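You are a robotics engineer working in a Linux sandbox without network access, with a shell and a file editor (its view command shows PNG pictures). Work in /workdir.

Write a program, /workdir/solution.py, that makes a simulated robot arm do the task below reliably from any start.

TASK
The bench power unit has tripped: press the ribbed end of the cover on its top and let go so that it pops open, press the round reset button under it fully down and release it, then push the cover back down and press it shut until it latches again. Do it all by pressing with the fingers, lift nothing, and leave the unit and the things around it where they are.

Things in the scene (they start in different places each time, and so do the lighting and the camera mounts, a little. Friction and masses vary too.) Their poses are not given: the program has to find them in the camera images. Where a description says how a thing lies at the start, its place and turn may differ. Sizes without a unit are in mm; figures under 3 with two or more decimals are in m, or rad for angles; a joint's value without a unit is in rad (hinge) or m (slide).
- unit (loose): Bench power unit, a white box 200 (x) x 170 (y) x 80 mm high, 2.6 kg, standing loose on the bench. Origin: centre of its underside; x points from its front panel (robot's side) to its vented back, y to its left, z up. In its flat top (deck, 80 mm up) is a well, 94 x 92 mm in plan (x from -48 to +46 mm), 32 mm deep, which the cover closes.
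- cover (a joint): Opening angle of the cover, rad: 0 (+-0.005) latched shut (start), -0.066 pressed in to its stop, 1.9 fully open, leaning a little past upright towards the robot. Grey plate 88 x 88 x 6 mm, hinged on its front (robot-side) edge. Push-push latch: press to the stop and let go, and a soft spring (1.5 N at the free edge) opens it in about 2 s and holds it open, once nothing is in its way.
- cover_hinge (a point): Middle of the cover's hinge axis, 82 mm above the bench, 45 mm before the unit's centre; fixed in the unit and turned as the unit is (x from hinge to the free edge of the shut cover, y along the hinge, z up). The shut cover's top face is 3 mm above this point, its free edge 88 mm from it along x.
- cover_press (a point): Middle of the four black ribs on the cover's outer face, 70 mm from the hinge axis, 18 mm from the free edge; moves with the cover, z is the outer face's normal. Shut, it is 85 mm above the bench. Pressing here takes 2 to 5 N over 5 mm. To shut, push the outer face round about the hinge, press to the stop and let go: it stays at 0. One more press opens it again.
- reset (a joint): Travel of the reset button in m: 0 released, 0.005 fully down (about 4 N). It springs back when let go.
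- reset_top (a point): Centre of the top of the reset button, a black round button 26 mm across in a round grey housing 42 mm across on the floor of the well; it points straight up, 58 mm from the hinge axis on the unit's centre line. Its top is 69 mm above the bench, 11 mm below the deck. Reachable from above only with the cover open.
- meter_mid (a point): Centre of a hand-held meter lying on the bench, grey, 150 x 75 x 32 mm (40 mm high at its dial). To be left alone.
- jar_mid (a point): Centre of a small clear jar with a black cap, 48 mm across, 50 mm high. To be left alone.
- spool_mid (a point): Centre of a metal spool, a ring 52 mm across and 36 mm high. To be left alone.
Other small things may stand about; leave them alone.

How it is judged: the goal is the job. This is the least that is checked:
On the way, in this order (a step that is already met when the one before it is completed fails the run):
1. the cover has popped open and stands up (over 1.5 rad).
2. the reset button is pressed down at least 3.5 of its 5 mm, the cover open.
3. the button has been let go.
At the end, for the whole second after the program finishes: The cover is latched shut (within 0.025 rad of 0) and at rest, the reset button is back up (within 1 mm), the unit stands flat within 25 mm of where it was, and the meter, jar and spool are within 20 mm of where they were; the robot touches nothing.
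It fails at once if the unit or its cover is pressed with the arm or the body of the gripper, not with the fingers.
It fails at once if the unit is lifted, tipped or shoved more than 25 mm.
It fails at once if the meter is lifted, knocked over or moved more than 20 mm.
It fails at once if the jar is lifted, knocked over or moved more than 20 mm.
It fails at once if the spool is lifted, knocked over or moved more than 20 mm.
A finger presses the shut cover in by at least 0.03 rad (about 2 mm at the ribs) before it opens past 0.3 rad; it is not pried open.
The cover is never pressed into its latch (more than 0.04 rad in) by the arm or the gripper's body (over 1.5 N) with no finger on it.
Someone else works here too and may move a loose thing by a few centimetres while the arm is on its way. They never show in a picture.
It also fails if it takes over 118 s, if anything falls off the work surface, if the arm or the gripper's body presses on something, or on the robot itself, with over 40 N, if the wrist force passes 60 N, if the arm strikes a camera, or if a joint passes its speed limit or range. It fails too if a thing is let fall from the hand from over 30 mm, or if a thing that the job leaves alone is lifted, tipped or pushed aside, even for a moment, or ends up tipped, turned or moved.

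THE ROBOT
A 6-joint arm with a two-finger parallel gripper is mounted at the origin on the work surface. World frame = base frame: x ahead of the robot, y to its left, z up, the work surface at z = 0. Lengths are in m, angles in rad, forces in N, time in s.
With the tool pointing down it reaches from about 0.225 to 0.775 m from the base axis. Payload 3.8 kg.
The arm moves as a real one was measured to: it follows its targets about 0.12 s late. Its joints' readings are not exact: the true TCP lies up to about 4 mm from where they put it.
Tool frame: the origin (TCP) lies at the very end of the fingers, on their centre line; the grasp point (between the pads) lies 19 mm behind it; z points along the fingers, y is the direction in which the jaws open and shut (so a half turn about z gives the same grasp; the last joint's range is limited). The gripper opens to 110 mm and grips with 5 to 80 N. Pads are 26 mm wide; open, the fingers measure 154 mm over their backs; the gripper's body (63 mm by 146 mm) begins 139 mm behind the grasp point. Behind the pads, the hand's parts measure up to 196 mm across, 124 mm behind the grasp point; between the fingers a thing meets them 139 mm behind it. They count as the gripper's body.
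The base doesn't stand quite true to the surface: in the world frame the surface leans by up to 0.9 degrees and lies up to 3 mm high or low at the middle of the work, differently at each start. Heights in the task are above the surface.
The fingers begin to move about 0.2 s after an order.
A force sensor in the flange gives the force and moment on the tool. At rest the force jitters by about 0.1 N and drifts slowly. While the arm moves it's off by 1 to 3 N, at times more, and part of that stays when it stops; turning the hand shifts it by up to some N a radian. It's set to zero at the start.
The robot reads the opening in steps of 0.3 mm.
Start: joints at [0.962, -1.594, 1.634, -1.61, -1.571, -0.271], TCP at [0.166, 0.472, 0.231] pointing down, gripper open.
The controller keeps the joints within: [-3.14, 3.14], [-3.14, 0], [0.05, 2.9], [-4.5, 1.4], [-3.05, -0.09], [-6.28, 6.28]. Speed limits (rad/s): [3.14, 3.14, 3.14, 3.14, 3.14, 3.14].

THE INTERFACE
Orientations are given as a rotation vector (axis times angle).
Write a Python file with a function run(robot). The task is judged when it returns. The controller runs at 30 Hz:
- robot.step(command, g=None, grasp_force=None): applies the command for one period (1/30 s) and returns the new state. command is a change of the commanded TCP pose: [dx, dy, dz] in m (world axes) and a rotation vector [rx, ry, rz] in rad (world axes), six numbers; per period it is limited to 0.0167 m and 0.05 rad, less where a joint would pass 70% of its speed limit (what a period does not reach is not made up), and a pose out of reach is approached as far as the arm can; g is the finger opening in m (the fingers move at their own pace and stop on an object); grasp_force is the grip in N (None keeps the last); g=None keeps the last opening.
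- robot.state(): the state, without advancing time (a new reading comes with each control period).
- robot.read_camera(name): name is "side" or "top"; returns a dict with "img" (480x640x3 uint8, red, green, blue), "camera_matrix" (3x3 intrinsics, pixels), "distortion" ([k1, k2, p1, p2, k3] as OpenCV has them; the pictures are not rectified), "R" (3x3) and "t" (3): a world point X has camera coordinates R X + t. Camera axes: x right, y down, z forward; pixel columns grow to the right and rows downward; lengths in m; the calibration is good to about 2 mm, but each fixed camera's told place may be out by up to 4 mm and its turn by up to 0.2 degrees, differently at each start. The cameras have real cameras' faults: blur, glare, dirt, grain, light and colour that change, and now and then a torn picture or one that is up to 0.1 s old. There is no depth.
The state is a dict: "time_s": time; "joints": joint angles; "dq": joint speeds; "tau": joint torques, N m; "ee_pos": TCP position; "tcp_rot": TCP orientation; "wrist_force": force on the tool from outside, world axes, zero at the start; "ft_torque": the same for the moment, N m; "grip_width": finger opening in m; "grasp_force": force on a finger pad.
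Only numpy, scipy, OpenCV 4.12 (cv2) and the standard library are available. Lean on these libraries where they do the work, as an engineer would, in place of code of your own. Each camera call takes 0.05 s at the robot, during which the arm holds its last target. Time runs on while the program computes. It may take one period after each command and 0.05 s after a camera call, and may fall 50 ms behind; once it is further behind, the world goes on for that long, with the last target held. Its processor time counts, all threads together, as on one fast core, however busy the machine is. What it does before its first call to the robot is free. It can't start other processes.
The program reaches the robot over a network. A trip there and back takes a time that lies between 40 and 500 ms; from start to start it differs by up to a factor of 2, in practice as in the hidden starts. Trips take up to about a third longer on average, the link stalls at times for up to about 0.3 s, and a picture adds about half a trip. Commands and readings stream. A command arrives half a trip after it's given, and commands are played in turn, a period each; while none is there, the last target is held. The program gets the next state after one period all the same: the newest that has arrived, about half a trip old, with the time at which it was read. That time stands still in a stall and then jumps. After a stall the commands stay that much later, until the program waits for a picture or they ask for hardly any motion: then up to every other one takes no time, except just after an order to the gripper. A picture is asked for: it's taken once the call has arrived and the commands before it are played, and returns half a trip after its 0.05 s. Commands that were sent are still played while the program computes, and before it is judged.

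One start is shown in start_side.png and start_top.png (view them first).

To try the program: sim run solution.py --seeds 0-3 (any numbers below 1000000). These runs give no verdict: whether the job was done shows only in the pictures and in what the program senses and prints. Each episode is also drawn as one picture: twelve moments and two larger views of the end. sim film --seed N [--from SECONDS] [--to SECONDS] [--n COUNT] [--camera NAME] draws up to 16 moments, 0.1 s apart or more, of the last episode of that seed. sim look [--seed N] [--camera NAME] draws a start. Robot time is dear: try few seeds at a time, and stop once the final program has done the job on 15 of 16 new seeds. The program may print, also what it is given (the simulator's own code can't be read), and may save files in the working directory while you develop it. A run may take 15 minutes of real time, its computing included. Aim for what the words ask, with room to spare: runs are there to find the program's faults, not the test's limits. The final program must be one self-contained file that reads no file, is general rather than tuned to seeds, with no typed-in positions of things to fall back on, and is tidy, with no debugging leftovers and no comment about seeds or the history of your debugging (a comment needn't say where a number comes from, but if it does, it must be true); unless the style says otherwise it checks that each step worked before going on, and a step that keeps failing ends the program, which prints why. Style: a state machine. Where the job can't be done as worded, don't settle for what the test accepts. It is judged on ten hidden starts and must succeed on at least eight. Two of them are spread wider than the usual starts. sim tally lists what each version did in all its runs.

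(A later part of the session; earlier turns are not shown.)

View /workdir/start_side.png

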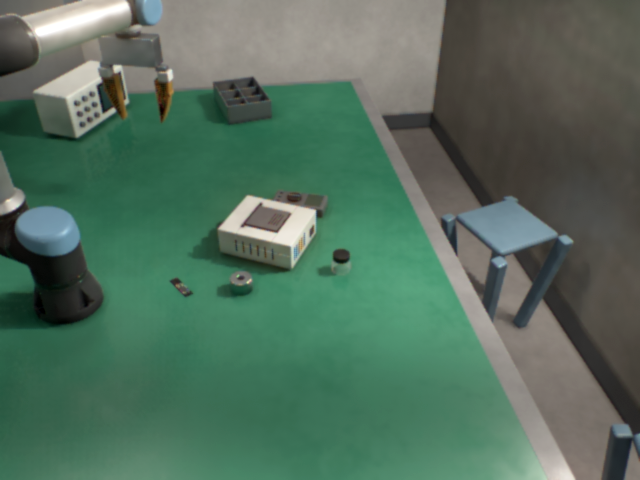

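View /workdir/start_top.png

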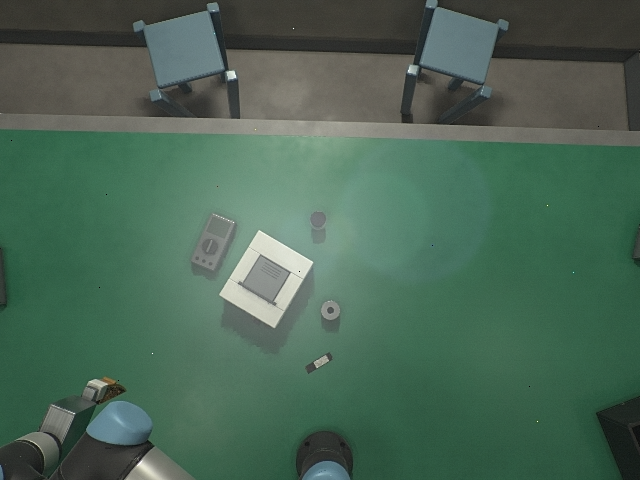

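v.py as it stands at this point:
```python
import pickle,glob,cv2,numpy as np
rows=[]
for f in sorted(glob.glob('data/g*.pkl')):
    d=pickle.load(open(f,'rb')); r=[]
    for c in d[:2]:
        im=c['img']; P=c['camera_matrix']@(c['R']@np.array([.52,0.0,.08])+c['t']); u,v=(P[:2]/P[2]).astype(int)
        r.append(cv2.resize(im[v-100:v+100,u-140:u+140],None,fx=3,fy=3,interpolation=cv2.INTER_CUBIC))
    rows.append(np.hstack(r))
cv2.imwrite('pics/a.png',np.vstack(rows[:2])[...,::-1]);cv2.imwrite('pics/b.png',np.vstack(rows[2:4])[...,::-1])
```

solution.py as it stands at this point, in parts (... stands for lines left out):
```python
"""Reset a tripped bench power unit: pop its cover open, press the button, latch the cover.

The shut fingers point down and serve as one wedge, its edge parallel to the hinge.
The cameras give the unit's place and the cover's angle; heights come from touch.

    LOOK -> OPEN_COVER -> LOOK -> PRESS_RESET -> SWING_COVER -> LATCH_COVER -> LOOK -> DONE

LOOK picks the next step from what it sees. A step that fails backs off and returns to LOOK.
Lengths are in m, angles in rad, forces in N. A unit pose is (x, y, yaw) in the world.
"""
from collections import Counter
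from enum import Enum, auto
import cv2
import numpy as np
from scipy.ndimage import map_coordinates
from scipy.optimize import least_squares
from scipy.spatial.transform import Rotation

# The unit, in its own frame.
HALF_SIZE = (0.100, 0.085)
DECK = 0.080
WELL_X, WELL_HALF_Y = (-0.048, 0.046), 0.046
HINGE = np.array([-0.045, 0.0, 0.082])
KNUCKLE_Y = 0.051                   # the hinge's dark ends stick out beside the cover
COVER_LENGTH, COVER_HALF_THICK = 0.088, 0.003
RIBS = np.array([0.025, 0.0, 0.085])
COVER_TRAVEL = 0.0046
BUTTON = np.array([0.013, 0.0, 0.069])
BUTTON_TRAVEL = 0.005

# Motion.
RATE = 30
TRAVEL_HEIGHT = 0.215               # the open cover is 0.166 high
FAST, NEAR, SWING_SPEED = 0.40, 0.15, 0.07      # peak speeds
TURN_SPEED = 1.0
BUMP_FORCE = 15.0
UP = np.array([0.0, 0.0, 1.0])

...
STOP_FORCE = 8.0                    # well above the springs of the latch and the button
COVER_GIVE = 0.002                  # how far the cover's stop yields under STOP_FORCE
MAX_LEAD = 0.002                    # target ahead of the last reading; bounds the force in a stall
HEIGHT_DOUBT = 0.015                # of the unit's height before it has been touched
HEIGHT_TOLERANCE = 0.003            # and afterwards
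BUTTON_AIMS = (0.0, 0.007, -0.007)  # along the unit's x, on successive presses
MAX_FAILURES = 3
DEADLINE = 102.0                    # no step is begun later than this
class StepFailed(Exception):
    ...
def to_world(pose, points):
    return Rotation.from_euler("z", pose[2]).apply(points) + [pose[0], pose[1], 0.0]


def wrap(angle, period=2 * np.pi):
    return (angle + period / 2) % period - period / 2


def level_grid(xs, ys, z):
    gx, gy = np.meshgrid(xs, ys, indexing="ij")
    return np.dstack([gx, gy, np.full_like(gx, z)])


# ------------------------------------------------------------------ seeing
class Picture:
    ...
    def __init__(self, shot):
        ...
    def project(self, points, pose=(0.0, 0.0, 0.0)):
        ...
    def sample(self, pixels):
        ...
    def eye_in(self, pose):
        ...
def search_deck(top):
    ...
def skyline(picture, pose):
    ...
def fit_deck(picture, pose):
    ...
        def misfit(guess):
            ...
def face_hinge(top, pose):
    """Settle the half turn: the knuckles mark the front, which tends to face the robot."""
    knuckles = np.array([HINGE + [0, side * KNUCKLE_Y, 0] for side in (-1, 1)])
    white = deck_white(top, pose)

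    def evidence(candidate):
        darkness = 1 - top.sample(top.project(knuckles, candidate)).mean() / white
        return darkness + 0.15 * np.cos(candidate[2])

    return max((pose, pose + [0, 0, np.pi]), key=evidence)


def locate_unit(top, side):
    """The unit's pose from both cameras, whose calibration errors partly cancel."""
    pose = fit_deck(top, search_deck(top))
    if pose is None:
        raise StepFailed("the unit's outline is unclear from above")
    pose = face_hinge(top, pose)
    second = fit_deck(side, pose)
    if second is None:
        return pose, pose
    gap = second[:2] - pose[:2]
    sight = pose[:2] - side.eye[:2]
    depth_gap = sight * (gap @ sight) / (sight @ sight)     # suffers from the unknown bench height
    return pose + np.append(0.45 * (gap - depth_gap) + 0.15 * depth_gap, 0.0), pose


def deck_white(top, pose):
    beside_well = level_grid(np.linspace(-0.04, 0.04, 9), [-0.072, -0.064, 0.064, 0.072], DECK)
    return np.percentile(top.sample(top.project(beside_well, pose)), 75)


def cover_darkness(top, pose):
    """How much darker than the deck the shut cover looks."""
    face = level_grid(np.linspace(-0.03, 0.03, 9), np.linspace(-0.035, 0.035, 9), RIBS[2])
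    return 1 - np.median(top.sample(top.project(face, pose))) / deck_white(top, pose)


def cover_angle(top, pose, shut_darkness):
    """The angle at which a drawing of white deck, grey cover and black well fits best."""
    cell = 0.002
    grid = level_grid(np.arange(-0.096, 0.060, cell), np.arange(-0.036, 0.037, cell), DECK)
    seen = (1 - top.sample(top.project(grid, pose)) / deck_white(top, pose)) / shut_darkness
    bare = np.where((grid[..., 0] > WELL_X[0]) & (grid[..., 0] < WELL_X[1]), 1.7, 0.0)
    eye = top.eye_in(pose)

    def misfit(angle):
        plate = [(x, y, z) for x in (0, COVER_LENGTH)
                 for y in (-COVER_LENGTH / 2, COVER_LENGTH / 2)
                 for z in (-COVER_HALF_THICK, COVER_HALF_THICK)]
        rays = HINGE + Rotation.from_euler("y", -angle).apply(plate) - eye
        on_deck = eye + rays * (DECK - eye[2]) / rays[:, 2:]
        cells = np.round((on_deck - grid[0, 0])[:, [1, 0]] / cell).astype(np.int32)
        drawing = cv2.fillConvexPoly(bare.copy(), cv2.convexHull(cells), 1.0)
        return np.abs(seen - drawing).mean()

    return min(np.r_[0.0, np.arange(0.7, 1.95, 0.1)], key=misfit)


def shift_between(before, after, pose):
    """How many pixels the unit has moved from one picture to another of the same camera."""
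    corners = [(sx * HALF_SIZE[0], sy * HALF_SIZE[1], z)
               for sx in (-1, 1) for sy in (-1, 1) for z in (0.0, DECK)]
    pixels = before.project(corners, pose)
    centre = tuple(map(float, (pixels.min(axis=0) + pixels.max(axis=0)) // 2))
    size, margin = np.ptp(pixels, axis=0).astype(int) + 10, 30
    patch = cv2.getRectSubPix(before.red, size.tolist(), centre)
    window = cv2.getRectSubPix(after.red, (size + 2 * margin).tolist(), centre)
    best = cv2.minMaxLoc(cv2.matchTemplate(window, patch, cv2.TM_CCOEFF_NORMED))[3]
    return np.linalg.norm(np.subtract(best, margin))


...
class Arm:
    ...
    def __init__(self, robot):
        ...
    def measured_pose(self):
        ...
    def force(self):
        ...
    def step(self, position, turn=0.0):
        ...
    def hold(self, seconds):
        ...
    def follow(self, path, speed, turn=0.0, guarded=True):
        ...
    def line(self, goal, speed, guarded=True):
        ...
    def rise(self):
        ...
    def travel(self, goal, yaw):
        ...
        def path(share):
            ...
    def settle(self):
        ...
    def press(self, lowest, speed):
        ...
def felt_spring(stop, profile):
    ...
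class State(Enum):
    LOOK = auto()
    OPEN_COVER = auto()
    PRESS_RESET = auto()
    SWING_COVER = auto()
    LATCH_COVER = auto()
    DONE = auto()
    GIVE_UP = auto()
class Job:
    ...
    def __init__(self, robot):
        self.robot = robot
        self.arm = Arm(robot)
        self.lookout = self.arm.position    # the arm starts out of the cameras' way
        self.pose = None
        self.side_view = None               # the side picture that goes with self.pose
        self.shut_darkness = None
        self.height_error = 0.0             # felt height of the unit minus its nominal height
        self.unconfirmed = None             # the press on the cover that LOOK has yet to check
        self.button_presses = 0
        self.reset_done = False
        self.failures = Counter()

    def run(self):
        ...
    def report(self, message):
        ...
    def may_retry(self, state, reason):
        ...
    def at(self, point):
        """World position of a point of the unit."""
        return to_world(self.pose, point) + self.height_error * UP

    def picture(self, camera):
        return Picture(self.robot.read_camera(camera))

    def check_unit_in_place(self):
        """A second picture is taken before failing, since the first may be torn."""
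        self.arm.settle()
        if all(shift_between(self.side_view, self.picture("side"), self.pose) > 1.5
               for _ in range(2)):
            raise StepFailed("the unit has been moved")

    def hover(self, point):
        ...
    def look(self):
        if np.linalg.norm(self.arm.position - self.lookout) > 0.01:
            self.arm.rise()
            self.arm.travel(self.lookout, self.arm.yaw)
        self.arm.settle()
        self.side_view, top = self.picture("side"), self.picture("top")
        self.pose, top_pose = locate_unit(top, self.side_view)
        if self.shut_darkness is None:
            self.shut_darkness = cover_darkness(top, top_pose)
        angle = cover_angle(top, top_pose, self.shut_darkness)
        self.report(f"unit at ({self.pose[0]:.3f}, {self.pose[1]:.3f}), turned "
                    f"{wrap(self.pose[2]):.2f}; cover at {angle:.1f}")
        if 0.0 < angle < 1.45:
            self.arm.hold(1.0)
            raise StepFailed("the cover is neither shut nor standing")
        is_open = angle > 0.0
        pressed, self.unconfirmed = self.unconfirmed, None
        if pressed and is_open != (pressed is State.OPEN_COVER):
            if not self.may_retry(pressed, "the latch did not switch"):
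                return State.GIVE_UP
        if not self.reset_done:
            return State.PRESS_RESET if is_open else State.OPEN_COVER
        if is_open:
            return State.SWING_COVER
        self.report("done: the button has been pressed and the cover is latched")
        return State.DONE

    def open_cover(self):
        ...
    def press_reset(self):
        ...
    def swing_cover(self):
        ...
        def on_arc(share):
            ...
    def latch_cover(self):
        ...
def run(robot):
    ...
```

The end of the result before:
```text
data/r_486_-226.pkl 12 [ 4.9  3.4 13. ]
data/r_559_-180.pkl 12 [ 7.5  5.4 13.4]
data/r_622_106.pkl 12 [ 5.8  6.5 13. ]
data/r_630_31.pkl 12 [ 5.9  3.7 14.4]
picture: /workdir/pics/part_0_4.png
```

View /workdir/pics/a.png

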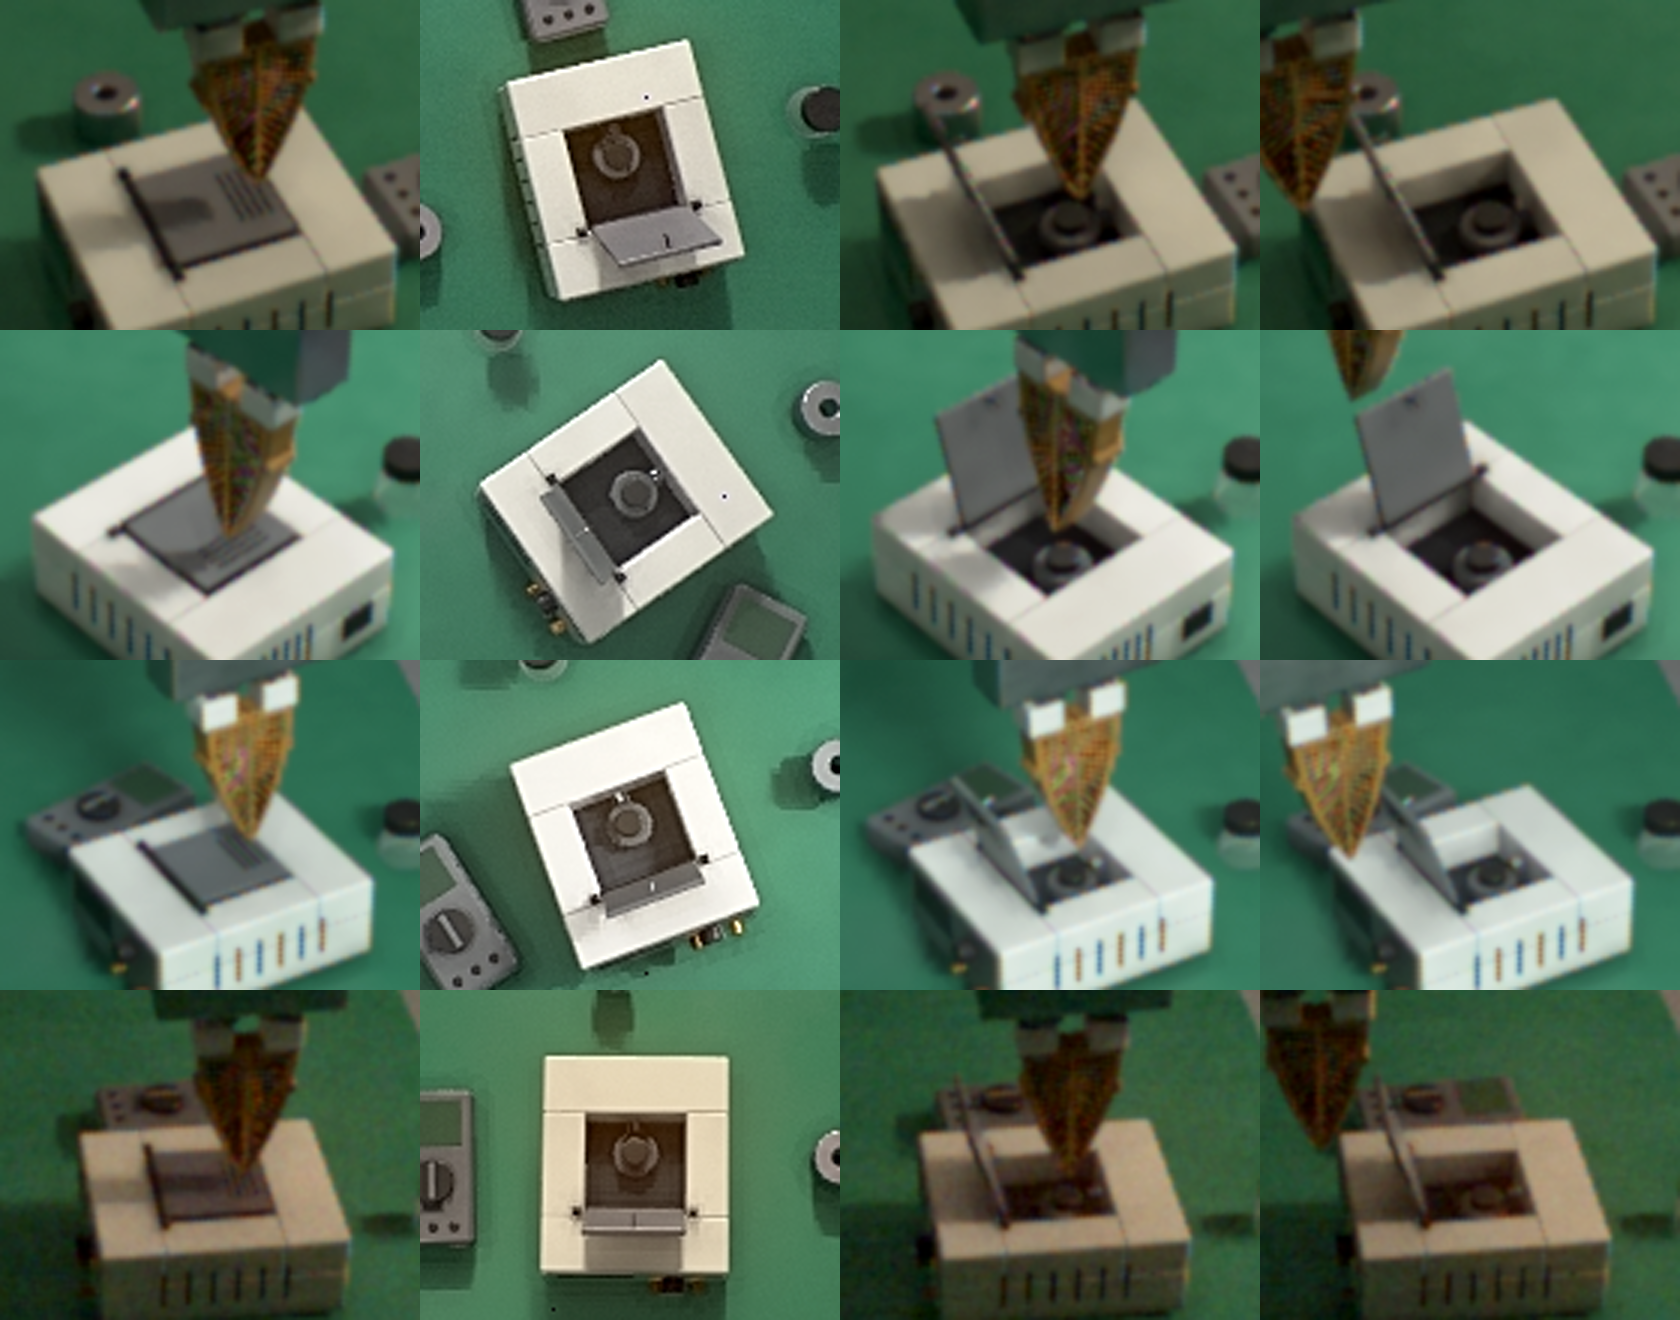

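```bash
cd /workdir; cat > t5.py <<'E'
from solution import *
import pickle,glob,collections
rng=np.random.default_rng(0)
def spoil(c,kind,p):
    im=c['img'].astype(np.float32); u,v=Picture(c).project(np.array([0,0,.08]),p); yy,xx=np.mgrid[:480,:640]
    if kind=='glare':
        g=np.exp(-((xx-u-rng.normal()*40)**2+(yy-v-rng.normal()*40)**2)/(2*rng.uniform(30,100)**2)); im+=rng.uniform(30,90)*g[...,None]
    if kind=='gain': im*=rng.uniform(.6,1.35)
    if kind=='tear': k=int(v+rng.uniform(-50,50)); im[k:]=np.roll(im[k:],rng.choice([-12,-6,-3,3,6,12]),1)
    if kind=='blur': im=cv2.GaussianBlur(im,(0,0),1.6)+rng.normal(0,8,im.shape)
    if kind=='dirt': im*=(1-.5*np.exp(-((xx-u-rng.normal()*25)**2+(yy-v-rng.normal()*25)**2)/(2*rng.uniform(5,18)**2)))[...,None]
    return Picture(dict(c,img=im.clip(0,255).astype(np.uint8)))
for kind in('glare','gain','tear','blur','dirt'):
  out=collections.Counter(); errs=[]
  for f in sorted(glob.glob('data/r_*.pkl')):
    pics,_=pickle.load(open(f,'rb')); S=[c for n,t,c in pics]; tops=[i for i,x in enumerate(pics) if x[0]=='top']
    p,pt=locate_unit(Picture(S[1]),Picture(S[0])); c0=cover_darkness(Picture(S[1]),pt)
    for i,want in((tops[1],'open'),(tops[-1],'shut')):
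      for k in range(6):
        top=spoil(S[i],kind,p)
        try: q,qt=locate_unit(top,spoil(S[i-1],kind,p))
        except StepFailed as e: out['retry']+=1; continue
        errs.append([np.linalg.norm(q[:2]-p[:2])*1e3,abs(wrap(q[2]-p[2]))*57]); a=cover_angle(top,qt,c0)
        out[want,'shut' if a==0 else 'open' if a>1.45 else 'mid']+=1
  print(kind,dict(out),np.max(errs,0).round(1))
E
python3 t5.py
cat dev.py > fault.py; cat >> fault.py <<'E'

# fault injection: first look sees the unit ~3 cm off; first button press is aimed 19 mm off
_rc=Rec.read_camera
def rc(s,n):
    c=_rc(s,n)
    if len(s.pics)<=2: c=dict(c,img=np.roll(c['img'],(0,12) if n=='side' else (-11,0),(0,1)))
    return c
Rec.read_camera=rc
BUTTON_AIMS=(-0.019,0.0,0.007)
E
sim run fault.py --seeds 6
```

View /workdir/pics/part_0_4.png

```text
glare {('open', 'open'): 10, ('open', 'shut'): 14, ('shut', 'shut'): 24} [0.5 0.2]
gain {('open', 'open'): 24, ('shut', 'shut'): 24} [0.4 0.2]
tear {('open', 'open'): 22, ('shut', 'shut'): 23, ('open', 'mid'): 1, 'retry': 2} [ 33.2 179.1]
blur {('open', 'open'): 24, ('shut', 'shut'): 24} [2.1 0.3]
dirt {('open', 'open'): 24, ('shut', 'shut'): 17, ('shut', 'open'): 2, ('shut', 'mid'): 5} [0.2 0. ]
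seed 6: ran (82.98 s, 0.24 s of it while the program computed)
  peaks (forces smoothed over 0.04 s; joint_speed as a share of its limit): {'wrist_N': 15.47, 'joint_speed': 0.27}
  printed:
      0.0 s  unit at (0.587, -0.007), turned -0.38; cover at 0.0
      3.9 s  OPEN_COVER failed: the unit has been moved
      7.7 s  unit at (0.558, -0.007), turned -0.38; cover at 0.0
     20.1 s  cover pressed to its stop at height 0.0798
     25.2 s  unit at (0.558, -0.007), turned -0.38; cover at 1.9
     41.9 s  PRESS_RESET failed: what stopped the fingers at height 0.0616 was not the button
     46.3 s  unit at (0.558, -0.007), turned -0.38; cover at 1.9
       spring [3.7, 2.2, 1.9, 1.5, 0.8, 0.3, -0.4, -0.4, -0.7, -0.4]
     62.8 s  button pressed to its stop at height 0.0649 and released
     76.1 s  cover pressed shut to its stop at height 0.0792
     80.3 s  unit at (0.558, -0.007), turned -0.38; cover at 0.0
     80.3 s  done: the button has been pressed and the cover is latched
    data/r_557_-7.pkl
seed 6 drawn, picture: /workdir/pics/film_10_6.png
1 run
```

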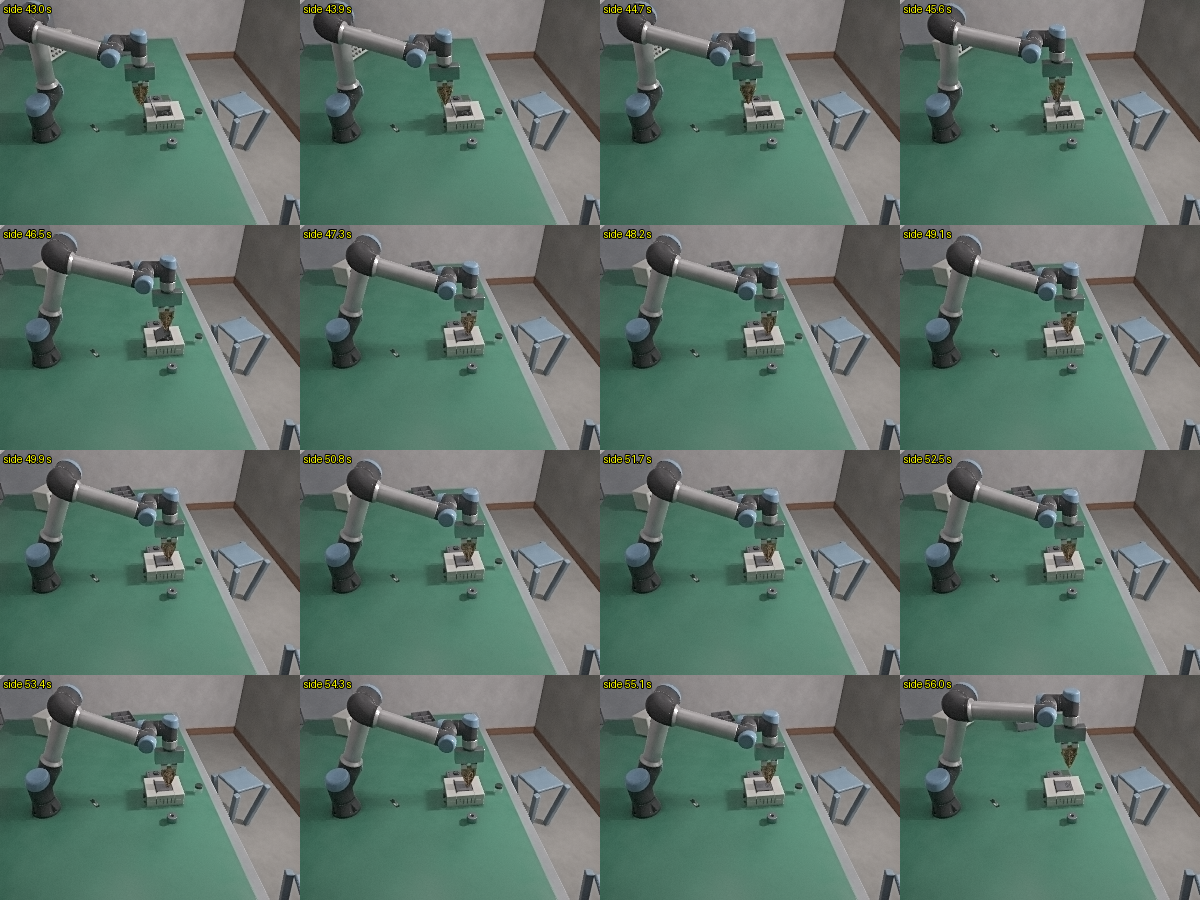

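```bash
cd /workdir; python3 - <<'E'
s=open('solution.py').read()
a=s.index('def deck_white'); b=s.index('def shift_between')
s=s[:a]+'''def cover_angle(top, pose):
    """The angle at which a drawing of the deck matches best, in detail that glare cannot mimic."""
    cell = 0.001
    grid = level_grid(np.arange(-0.096, 0.060, cell), np.arange(-0.064, 0.064, cell), DECK)
    eye = top.eye_in(pose)

    def paint(drawing, corners, shade):
        rays = np.asarray(corners) - eye
        on_deck = eye + rays * (DECK - eye[2]) / rays[:, 2:]
        cells = np.round((on_deck - grid[0, 0])[:, [1, 0]] / cell).astype(np.int32)
        cv2.fillConvexPoly(drawing, cv2.convexHull(cells), shade)

    def detail(image):
        image = image.astype(np.float32)
        return cv2.GaussianBlur(image, (0, 0), 2.5) - cv2.GaussianBlur(image, (0, 0), 7.0)

    seen = detail(top.sample(top.project(grid, pose)))
    bare = np.full(seen.shape, WHITE, np.float32)
    around = np.linspace(0, 2 * np.pi, 24)
    circle = np.c_[np.cos(around), np.sin(around), np.zeros_like(around)]
    paint(bare, box(WELL_X, WELL_HALF_Y, [DECK]), BLACK)
    paint(bare, BUTTON + HOUSING_RADIUS * circle, DARK_GREY)

    def match(angle):
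        drawing, swing = bare.copy(), Rotation.from_euler("y", -angle)
        plate = box((0.0, COVER_SIZE), COVER_SIZE / 2, (-COVER_HALF_THICK, COVER_HALF_THICK))
        paint(drawing, HINGE + swing.apply(plate), GREY)
        if angle == 0.0:
            paint(drawing, RIBS + box((-0.013, 0.013), 0.025, [0.0]), DARK_GREY)
        return cv2.matchTemplate(seen, detail(drawing), cv2.TM_CCOEFF_NORMED).item()

    return max(np.r_[0.0, np.arange(0.7, 1.95, 0.1)], key=match)


'''+s[b:]
s=s.replace('''    white = deck_white(top, pose)

''','''    beside_well = level_grid(np.linspace(-0.04, 0.04, 9), [-0.068, 0.068], DECK)
    white = np.median(top.sample(top.project(beside_well, pose)))

''')
s=s.replace('COVER_LENGTH, COVER_HALF','COVER_SIZE, COVER_HALF')
s=s.replace('''BUTTON_TRAVEL = 0.005
''','''BUTTON_TRAVEL = 0.005
HOUSING_RADIUS = 0.021
WHITE, GREY, DARK_GREY, BLACK = 1.0, 0.55, 0.4, 0.2
''')
s=s.replace('''def level_grid''','''def box(xs, half_y, zs):
    return np.array([(x, y, z) for x in xs for y in (-half_y, half_y) for z in zs])


def level_grid''')
s=s.replace('''    corners = [(sx * HALF_SIZE[0], sy * HALF_SIZE[1], z)
               for sx in (-1, 1) for sy in (-1, 1) for z in (0.0, DECK)]
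    pixels = before.project(corners, pose)
''','''    pixels = before.project(box((-HALF_SIZE[0], HALF_SIZE[0]), HALF_SIZE[1], (0.0, DECK)), pose)
''')
a=s.index('def locate_unit'); b=s.index('def cover_angle')
s=s[:a]+'''def observe(top, side):
    """The unit's pose, from both cameras so that their errors partly cancel, and the cover's angle."""
    pose = fit_deck(top, search_deck(top))
    if pose is None:
        raise StepFailed("the unit's outline is unclear from above")
    pose = face_hinge(top, pose)
    angle = cover_angle(top, pose)
    second = fit_deck(side, pose)
    if second is None:
        return pose, angle
    gap = second[:2] - pose[:2]
    sight = pose[:2] - side.eye[:2]
    depth_gap = sight * (gap @ sight) / (sight @ sight)     # suffers from the unknown bench height
    return pose + np.append(0.45 * (gap - depth_gap) + 0.15 * depth_gap, 0.0), angle


'''+s[b:]
s=s.replace('''        self.shut_darkness = None
''','')
a=s.index("        self.side_view, top = "); b=s.index('        self.report(f"unit at')
s=s[:a]+"        self.pose, angle = self.steady_view()\n"+s[b:]
s=s.replace('''    def check_unit_in_place''','''    def steady_view(self):
        """Pose and cover angle once two views agree: one may be torn, or catch the unit moving."""
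        views, reason = [], "no two views of the unit agree"
        for _ in range(4):
            self.side_view = self.picture("side")
            try:
                pose, angle = observe(self.picture("top"), self.side_view)
            except StepFailed as failure:
                reason = failure
                continue
            for other, other_angle in views:
                if (np.linalg.norm(pose[:2] - other[:2]) < 0.003
                        and abs(wrap(pose[2] - other[2])) < 0.03 and abs(angle - other_angle) < 0.35):
                    return pose, angle
            views.append((pose, angle))
        raise StepFailed(reason)

    def check_unit_in_place''')
open('solution.py','w').write(s)
t=open('t5.py').read()
t=t.replace("p,pt=locate_unit(Picture(S[1]),Picture(S[0])); c0=cover_darkness(Picture(S[1]),pt)","p,_=observe(Picture(S[tops[-1]]),Picture(S[tops[-1]-1]))").replace("q,qt=locate_unit","q,a=observe").replace("; a=cover_angle(top,qt,c0)","").replace("tops[1],","tops[-2],")
open('t5.py','w').write(t)
E
python3 t5.py
cat > t6.py <<'E'
import pickle,glob,time
src=open('solution.py').read().replace("    return max(np.r_[0.0, np.arange(0.7","    print(np.round([match(a) for a in np.r_[0,np.arange(.7,1.95,.2)]],2),end=' ')\n    return max(np.r_[0.0, np.arange(0.7")
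exec(src)
for f in sorted(glob.glob('data/r_*.pkl')):
    pics,_=pickle.load(open(f,'rb'))
    for i,x in enumerate(pics):
        if x[0]=='top': t=time.process_time(); print(round(observe(Picture(x[2]),Picture(pics[i-1][2]))[1],1),round(time.process_time()-t,2))
E
python3 t6.py
```

```text
glare {('open', 'open'): 30, ('shut', 'shut'): 30} [0.5 0.3]
gain {('open', 'open'): 30, ('shut', 'shut'): 30} [0.4 0.3]
tear {('open', 'open'): 29, ('shut', 'shut'): 24, ('shut', 'open'): 4, 'retry': 3} [34.9 89.6]
blur {('open', 'open'): 30, ('shut', 'shut'): 30} [2.1 0.5]
dirt {('open', 'open'): 30, ('shut', 'shut'): 30} [0.2 0.1]
[0.72 0.64 0.62 0.61 0.6  0.6  0.48 0.49] 0.0 0.28
[0.52 0.61 0.66 0.69 0.72 0.83 0.76 0.79] 1.5 0.28
[0.72 0.64 0.62 0.61 0.61 0.6  0.49 0.5 ] 0.0 0.28
[0.8  0.64 0.65 0.62 0.61 0.62 0.39 0.37] 0.0 0.29
[0.8  0.64 0.65 0.62 0.61 0.61 0.39 0.37] 0.0 0.28
[0.55 0.69 0.7  0.74 0.76 0.77 0.78 0.84] 1.9 0.28
[0.55 0.69 0.7  0.74 0.76 0.77 0.78 0.84] 1.9 0.28
[0.8  0.64 0.66 0.63 0.62 0.62 0.4  0.38] 0.0 0.28
[0.81 0.71 0.69 0.7  0.69 0.67 0.6  0.4 ] 0.0 0.27
[0.5  0.54 0.63 0.64 0.67 0.7  0.78 0.8 ] 1.9 0.28
[0.82 0.72 0.7  0.71 0.7  0.68 0.62 0.42] 0.0 0.28
[0.79 0.67 0.67 0.68 0.66 0.65 0.61 0.4 ] 0.0 0.3
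[0.48 0.54 0.61 0.62 0.66 0.68 0.73 0.8 ] 1.9 0.29
[0.8  0.68 0.68 0.69 0.67 0.67 0.62 0.41] 0.0 0.3
[0.73 0.66 0.65 0.66 0.63 0.63 0.61 0.48] 0.0 0.27
[0.58 0.6  0.68 0.7  0.73 0.74 0.82 0.8 ] 1.7 0.27
[0.73 0.66 0.65 0.65 0.63 0.63 0.61 0.47] 0.0 0.27
```

```bash
cd /workdir; python3 - <<'E'
s=open('solution.py').read()
a=s.index('    def match(angle)'); b=s.index('def shift_between')
s=s[:a]+'''    plate = box((0.0, COVER_SIZE), COVER_SIZE / 2, (-COVER_HALF_THICK, COVER_HALF_THICK))

    def match(angle, shade):
        drawing = bare.copy()
        paint(drawing, HINGE + Rotation.from_euler("y", -angle).apply(plate), shade)
        if angle == 0.0:
            paint(drawing, RIBS + box((-0.013, 0.013), 0.025, [0.0]), DARK_GREY)
            paint(drawing, HINGE + box((-0.003, 0.003), KNUCKLE_Y, [0.0]), BLACK)
        return cv2.matchTemplate(seen, detail(drawing), cv2.TM_CCOEFF_NORMED).item()

    # A raised cover may be in the light or in the shade.
    raised = [(angle, shade) for angle in np.linspace(0.7, 1.9, 7) for shade in (GREY, LIGHT_GREY)]
    return max([(0.0, GREY)] + raised, key=lambda guess: match(*guess))[0]


'''+s[b:]
s=s.replace("WHITE, GREY, DARK_GREY, BLACK = 1.0, 0.55, 0.4, 0.2","WHITE, LIGHT_GREY, GREY, DARK_GREY, BLACK = 1.0, 0.75, 0.55, 0.4, 0.2")
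s=s.replace("HOUSING_RADIUS * circle, DARK_GREY)\n\n","HOUSING_RADIUS * circle, DARK_GREY)\n")
s=s.replace("""    paint(bare, BUTTON + HOUSING""","""    for side in (-1, 1):
        paint(bare, HINGE + [0, side * KNUCKLE_Y, 0] + 0.004 * circle, BLACK)
    paint(bare, BUTTON + HOUSING""")
s=s.replace("abs(angle - other_angle) < 0.35","abs(angle - other_angle) < 0.5")
open('solution.py','w').write(s)
t=open('t6.py').read().split('\n')
t[1]='''src=open('solution.py').read().replace("    # A raised cover","    print(round(match(0.,GREY),2),np.round([max(match(a,GREY),match(a,LIGHT_GREY)) for a in np.arange(.7,1.95,.2)],2),end=' ')\\n    #")'''
open('t6.py','w').write('\n'.join(t))
E
python3 t6.py; python3 t5.py
```

```text
0.73 [0.71 0.68 0.67 0.66 0.63 0.55 0.56] 0.0 0.39
0.5 [0.66 0.71 0.74 0.76 0.86 0.86 0.88] 1.9 0.39
0.72 [0.71 0.69 0.67 0.67 0.64 0.55 0.57] 0.0 0.37
0.88 [0.73 0.74 0.71 0.69 0.7  0.49 0.47] 0.0 0.35
0.88 [0.73 0.74 0.71 0.69 0.7  0.49 0.47] 0.0 0.34
0.52 [0.72 0.73 0.77 0.79 0.8  0.86 0.89] 1.9 0.34
0.52 [0.72 0.74 0.77 0.79 0.8  0.86 0.89] 1.9 0.34
0.88 [0.73 0.74 0.71 0.7  0.7  0.5  0.48] 0.0 0.34
0.92 [0.8  0.78 0.78 0.77 0.75 0.68 0.51] 0.0 0.34
0.48 [0.61 0.69 0.7  0.73 0.76 0.85 0.88] 1.9 0.33
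0.92 [0.81 0.79 0.8  0.79 0.77 0.7  0.52] 0.0 0.32
0.9 [0.76 0.76 0.76 0.74 0.74 0.68 0.5 ] 0.0 0.34
0.47 [0.61 0.67 0.68 0.71 0.73 0.8  0.87] 1.9 0.36
0.91 [0.76 0.76 0.77 0.76 0.75 0.7  0.51] 0.0 0.34
0.73 [0.72 0.71 0.72 0.69 0.69 0.67 0.55] 0.0 0.32
0.54 [0.65 0.73 0.74 0.77 0.78 0.88 0.88] 1.7 0.31
0.74 [0.73 0.71 0.72 0.7  0.7  0.67 0.55] 0.0 0.31
glare {('open', 'open'): 30, ('shut', 'shut'): 30} [0.5 0.3]
gain {('open', 'open'): 30, ('shut', 'shut'): 30} [0.4 0.3]
tear {('open', 'open'): 28, ('shut', 'shut'): 21, ('shut', 'mid'): 6, 'retry': 3, ('open', 'mid'): 1, ('shut', 'open'): 1} [34.9 89.6]
blur {('open', 'open'): 30, ('shut', 'shut'): 23, ('shut', 'mid'): 7} [2.1 0.5]
dirt {('open', 'open'): 30, ('shut', 'shut'): 28, ('shut', 'mid'): 2} [0.2 0.1]
```

```bash
cd /workdir; cat > t7.py <<'E'
import pickle,glob
src=open('solution.py').read().replace("        return cv2.matchTemplate(seen,","        if angle==0: OUT.append(np.vstack([top.sample(top.project(grid, pose)),drawing*220,128+seen*2,128+detail(drawing)*400]))\n        return cv2.matchTemplate(seen,")
exec(src); OUT=[]
for f in sorted(glob.glob('data/r_*.pkl')):
    pics,_=pickle.load(open(f,'rb')); observe(Picture(pics[-1][2]),Picture(pics[-2][2]))
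cv2.imwrite('pics/a.png',cv2.resize(np.hstack(OUT).clip(0,255).astype(np.uint8),None,fx=1.7,fy=1.7))
E
python3 t7.py
```

View /workdir/pics/a.png

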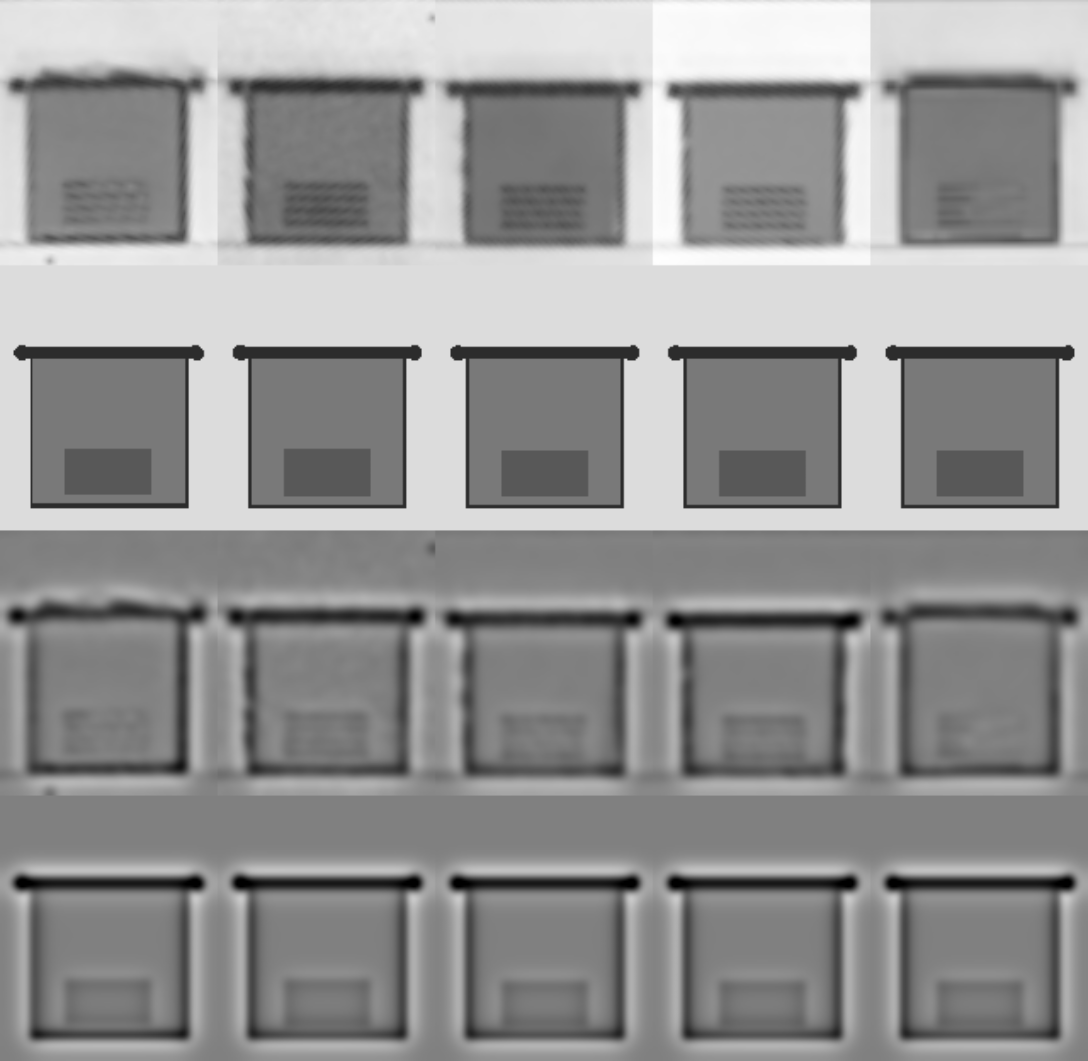

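```bash
cd /workdir; python3 - <<'E'
s=open('solution.py').read()
def rep(a,b):
    global s
    assert a in s,a
    s=s.replace(a,b)
a=s.index('    # A raised cover may'); b=s.index('def shift_between')
s=s[:a]+'''    def best_raised(angles):        # a raised cover may be in the light or in the shade
        return max(match(angle, shade) for angle in angles for shade in (GREY, LIGHT_GREY))

    shut, ajar, standing = match(0.0, GREY), best_raised((0.7, 1.0, 1.3)), best_raised((1.7, 1.9))
    if shut > standing + 0.05:
        return False
    if standing > max(shut + 0.05, ajar):
        return True
    raise StepFailed("the cover looks neither shut nor standing")


'''+s[b:]
rep('''def cover_angle(top, pose):
    """The angle at which a drawing of the deck matches best, in detail that glare cannot mimic."""''','''def cover_stands(top, pose):
    """True if the cover stands open, False if it is shut: whichever drawing matches the picture.

    Only edges and small shapes are compared, so glare and exposure do not decide.
    """''')
rep('''"""The unit's pose, from both cameras so that their errors partly cancel, and the cover's angle."""''','''"""The unit's pose, blended from both cameras, and whether its cover stands open."""''')
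rep("    angle = cover_angle(top, pose)\n","    is_open = cover_stands(top, pose)\n")
rep("        return pose, angle\n    gap","        return pose, is_open\n    gap")
rep("0.15 * depth_gap, 0.0), angle","0.15 * depth_gap, 0.0), is_open")
rep("Pose and cover angle once two views agree: one may be torn, or catch the unit moving.","Observe until two views agree: one may be torn, or catch the unit moving.")
rep("pose, angle = observe","pose, is_open = observe")
rep('''            for other, other_angle in views:
                if (np.linalg.norm(pose[:2] - other[:2]) < 0.003
                        and abs(wrap(pose[2] - other[2])) < 0.03 and abs(angle - other_angle) < 0.5):
                    return pose, angle
            views.append((pose, angle))''','''            for other, was_open in views:
                if (is_open == was_open and np.linalg.norm(pose[:2] - other[:2]) < 0.003
                        and abs(wrap(pose[2] - other[2])) < 0.03):
                    return pose, is_open
            views.append((pose, is_open))''')
rep("self.pose, angle = self.steady","self.pose, is_open = self.steady")
rep('''cover at {angle:.1f}")
        if 0.0 < angle < 1.45:
            self.arm.hold(1.0)
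            raise StepFailed("the cover is neither shut nor standing")
        is_open = angle > 0.0
''','''cover {'open' if is_open else 'shut'}")
''')
rep("and the cover's angle; heights","and the cover's state; heights")
rep("(0, 0), 2.5) - cv2.GaussianBlur(image, (0, 0), 7.0)","(0, 0), 3.0) - cv2.GaussianBlur(image, (0, 0), 10.0)")
open('solution.py','w').write(s)
t=open('t6.py').read().split('\n')
t[1]='''src=open('solution.py').read().replace("    if shut > standing","    print(np.round([shut,ajar,standing],2),end=' ')\\n    if shut > standing")'''
open('t6.py','w').write('\n'.join(t))
t=open('t5.py').read().replace("'shut' if a==0 else 'open' if a>1.45 else 'mid'","a");open('t5.py','w').write(t)
E
python3 t6.py; python3 t5.py
```

```text
[0.8  0.75 0.62] 0 0.31
[0.62 0.82 0.92] 1 0.3
[0.8  0.75 0.63] 0 0.31
[0.92 0.78 0.64] 0 0.33
[0.92 0.78 0.64] 0 0.3
[0.62 0.84 0.93] 1 0.31
[0.62 0.84 0.93] 1 0.31
[0.92 0.79 0.65] 0 0.31
[0.95 0.86 0.74] 0 0.29
[0.59 0.79 0.91] 1 0.29
[0.95 0.87 0.75] 0 0.28
[0.94 0.83 0.76] 0 0.3
[0.58 0.78 0.91] 1 0.3
[0.94 0.83 0.76] 0 0.31
[0.82 0.8  0.73] 0 0.28
[0.63 0.83 0.91] 1 0.28
[0.82 0.8  0.72] 0 0.27
glare {('open', True): 30, ('shut', False): 30} [0.5 0.3]
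gain {('open', True): 30, ('shut', False): 30} [0.4 0.3]
tear {('open', True): 27, 'retry': 9, ('shut', False): 22, ('shut', True): 2} [34.9  2.5]
blur {('open', True): 30, ('shut', False): 30} [2.1 0.5]
dirt {('open', True): 30, ('shut', False): 30} [0.2 0.1]
```

```bash
cd /workdir; sed -i 's/if shut > standing + 0.05:/if shut > standing:/; s/if standing > max(shut + 0.05, ajar):/if standing > max(shut + 0.1, ajar):/' solution.py; python3 t5.py; sim run solution.py --seeds 100-107
```

```text
glare {('open', True): 30, ('shut', False): 30} [0.5 0.3]
gain {('open', True): 30, ('shut', False): 30} [0.4 0.3]
tear {('open', True): 27, 'retry': 7, ('shut', False): 25, ('shut', True): 1} [34.9  2.5]
blur {('open', True): 30, ('shut', False): 30} [2.1 0.5]
dirt {('open', True): 30, ('shut', False): 30} [0.2 0.1]
seed 100: ran (57.28 s, 0.55 s of it while the program computed)
  peaks (forces smoothed over 0.04 s; joint_speed as a share of its limit): {'wrist_N': 13.8, 'joint_speed': 0.31}
  printed:
      0.0 s  unit at (0.580, 0.128), turned 0.12; cover shut
     13.8 s  cover pressed to its stop at height 0.0771
     18.5 s  unit at (0.580, 0.128), turned 0.12; cover open
     36.3 s  button pressed to its stop at height 0.0618 and released
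     49.5 s  cover pressed shut to its stop at height 0.0769
     53.5 s  unit at (0.580, 0.128), turned 0.12; cover shut
     53.5 s  done: the button has been pressed and the cover is latched
seed 101: ran (58.98 s, 0.52 s of it while the program computed)
  peaks (forces smoothed over 0.04 s; joint_speed as a share of its limit): {'wrist_N': 12.78, 'joint_speed': 0.29}
  printed:
      0.0 s  unit at (0.560, -0.036), turned -0.01; cover shut
     14.5 s  cover pressed to its stop at height 0.0763
     19.6 s  unit at (0.559, -0.036), turned -0.01; cover open
     37.7 s  button pressed to its stop at height 0.0613 and released
     50.9 s  cover pressed shut to its stop at height 0.0762
     55.3 s  unit at (0.560, -0.036), turned -0.01; cover shut
     55.3 s  done: the button has been pressed and the cover is latched
seed 102: ran (62.38 s, 0.58 s of it while the program computed)
  peaks (forces smoothed over 0.04 s; joint_speed as a share of its limit): {'wrist_N': 13.55, 'joint_speed': 0.35}
  printed:
      0.0 s  unit at (0.645, -0.053), turned -0.23; cover shut
     15.6 s  cover pressed to its stop at height 0.0753
     21.1 s  unit at (0.645, -0.053), turned -0.23; cover open
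     40.0 s  button pressed to its stop at height 0.0606 and released
     53.6 s  cover pressed shut to its stop at height 0.0752
     58.5 s  unit at (0.645, -0.053), turned -0.23; cover shut
     58.5 s  done: the button has been pressed and the cover is latched
seed 103: ran (63.8 s, 0.53 s of it while the program computed)
  peaks (forces smoothed over 0.04 s; joint_speed as a share of its limit): {'wrist_N': 14.12, 'joint_speed': 0.35}
  printed:
      0.0 s  unit at (0.478, -0.198), turned 0.42; cover shut
     15.8 s  cover pressed to its stop at height 0.0746
     21.6 s  unit at (0.478, -0.198), turned 0.42; cover open
     40.8 s  button pressed to its stop at height 0.0593 and released
     54.9 s  cover pressed shut to its stop at height 0.0740
     59.8 s  unit at (0.478, -0.198), turned 0.42; cover shut
     59.8 s  done: the button has been pressed and the cover is latched
seed 104: ran (61.81 s, 0.63 s of it while the program computed)
  peaks (forces smoothed over 0.04 s; joint_speed as a share of its limit): {'wrist_N': 14.8, 'joint_speed': 0.24}
  printed:
      0.0 s  unit at (0.600, 0.088), turned -0.54; cover shut
     14.9 s  cover pressed to its stop at height 0.0777
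     19.8 s  unit at (0.601, 0.088), turned -0.54; cover open
     39.0 s  button pressed to its stop at height 0.0623 and released
     53.3 s  cover pressed shut to its stop at height 0.0772
     57.5 s  unit at (0.600, 0.088), turned -0.54; cover shut
     57.5 s  done: the button has been pressed and the cover is latched
seed 105: ran (60.43 s, 0.76 s of it while the program computed)
  peaks (forces smoothed over 0.04 s; joint_speed as a share of its limit): {'wrist_N': 13.31, 'joint_speed': 0.38}
  printed:
      0.0 s  unit at (0.648, 0.216), turned 0.14; cover shut
     14.7 s  cover pressed to its stop at height 0.0796
     19.4 s  unit at (0.648, 0.216), turned 0.14; cover open
     38.0 s  button pressed to its stop at height 0.0651 and released
     52.3 s  cover pressed shut to its stop at height 0.0791
     56.3 s  unit at (0.648, 0.216), turned 0.14; cover shut
     56.3 s  done: the button has been pressed and the cover is latched
seed 106: ran (64.94 s, 0.6 s of it while the program computed)
  peaks (forces smoothed over 0.04 s; joint_speed as a share of its limit): {'wrist_N': 13.42, 'joint_speed': 0.34}
  printed:
      0.0 s  unit at (0.594, -0.226), turned -0.51; cover shut
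     16.3 s  cover pressed to its stop at height 0.0756
     22.5 s  unit at (0.594, -0.226), turned -0.51; cover open
     42.0 s  button pressed to its stop at height 0.0609 and released
     55.7 s  cover pressed shut to its stop at height 0.0754
     61.0 s  unit at (0.594, -0.226), turned -0.51; cover shut
     61.0 s  done: the button has been pressed and the cover is latched
seed 107: ran (60.28 s, 0.48 s of it while the program computed)
  peaks (forces smoothed over 0.04 s; joint_speed as a share of its limit): {'wrist_N': 12.49, 'joint_speed': 0.32}
  printed:
      0.0 s  unit at (0.684, -0.076), turned 0.50; cover shut
     14.1 s  cover pressed to its stop at height 0.0784
     19.6 s  unit at (0.684, -0.076), turned 0.50; cover open
     38.5 s  button pressed to its stop at height 0.0627 and released
     51.8 s  cover pressed shut to its stop at height 0.0779
     56.7 s  unit at (0.684, -0.076), turned 0.50; cover shut
     56.7 s  done: the button has been pressed and the cover is latched
seed 100 drawn, picture: /workdir/pics/film_18_100.png
seed 101 drawn, picture: /workdir/pics/film_18_101.png
seed 102 drawn, picture: /workdir/pics/film_18_102.png
seed 103 drawn, picture: /workdir/pics/film_18_103.png
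seed 104 drawn, picture: /workdir/pics/film_18_104.png
seed 105 drawn, picture: /workdir/pics/film_18_105.png
seed 106 drawn, picture: /workdir/pics/film_18_106.png
seed 107 drawn, picture: /workdir/pics/film_18_107.png
8 run
```

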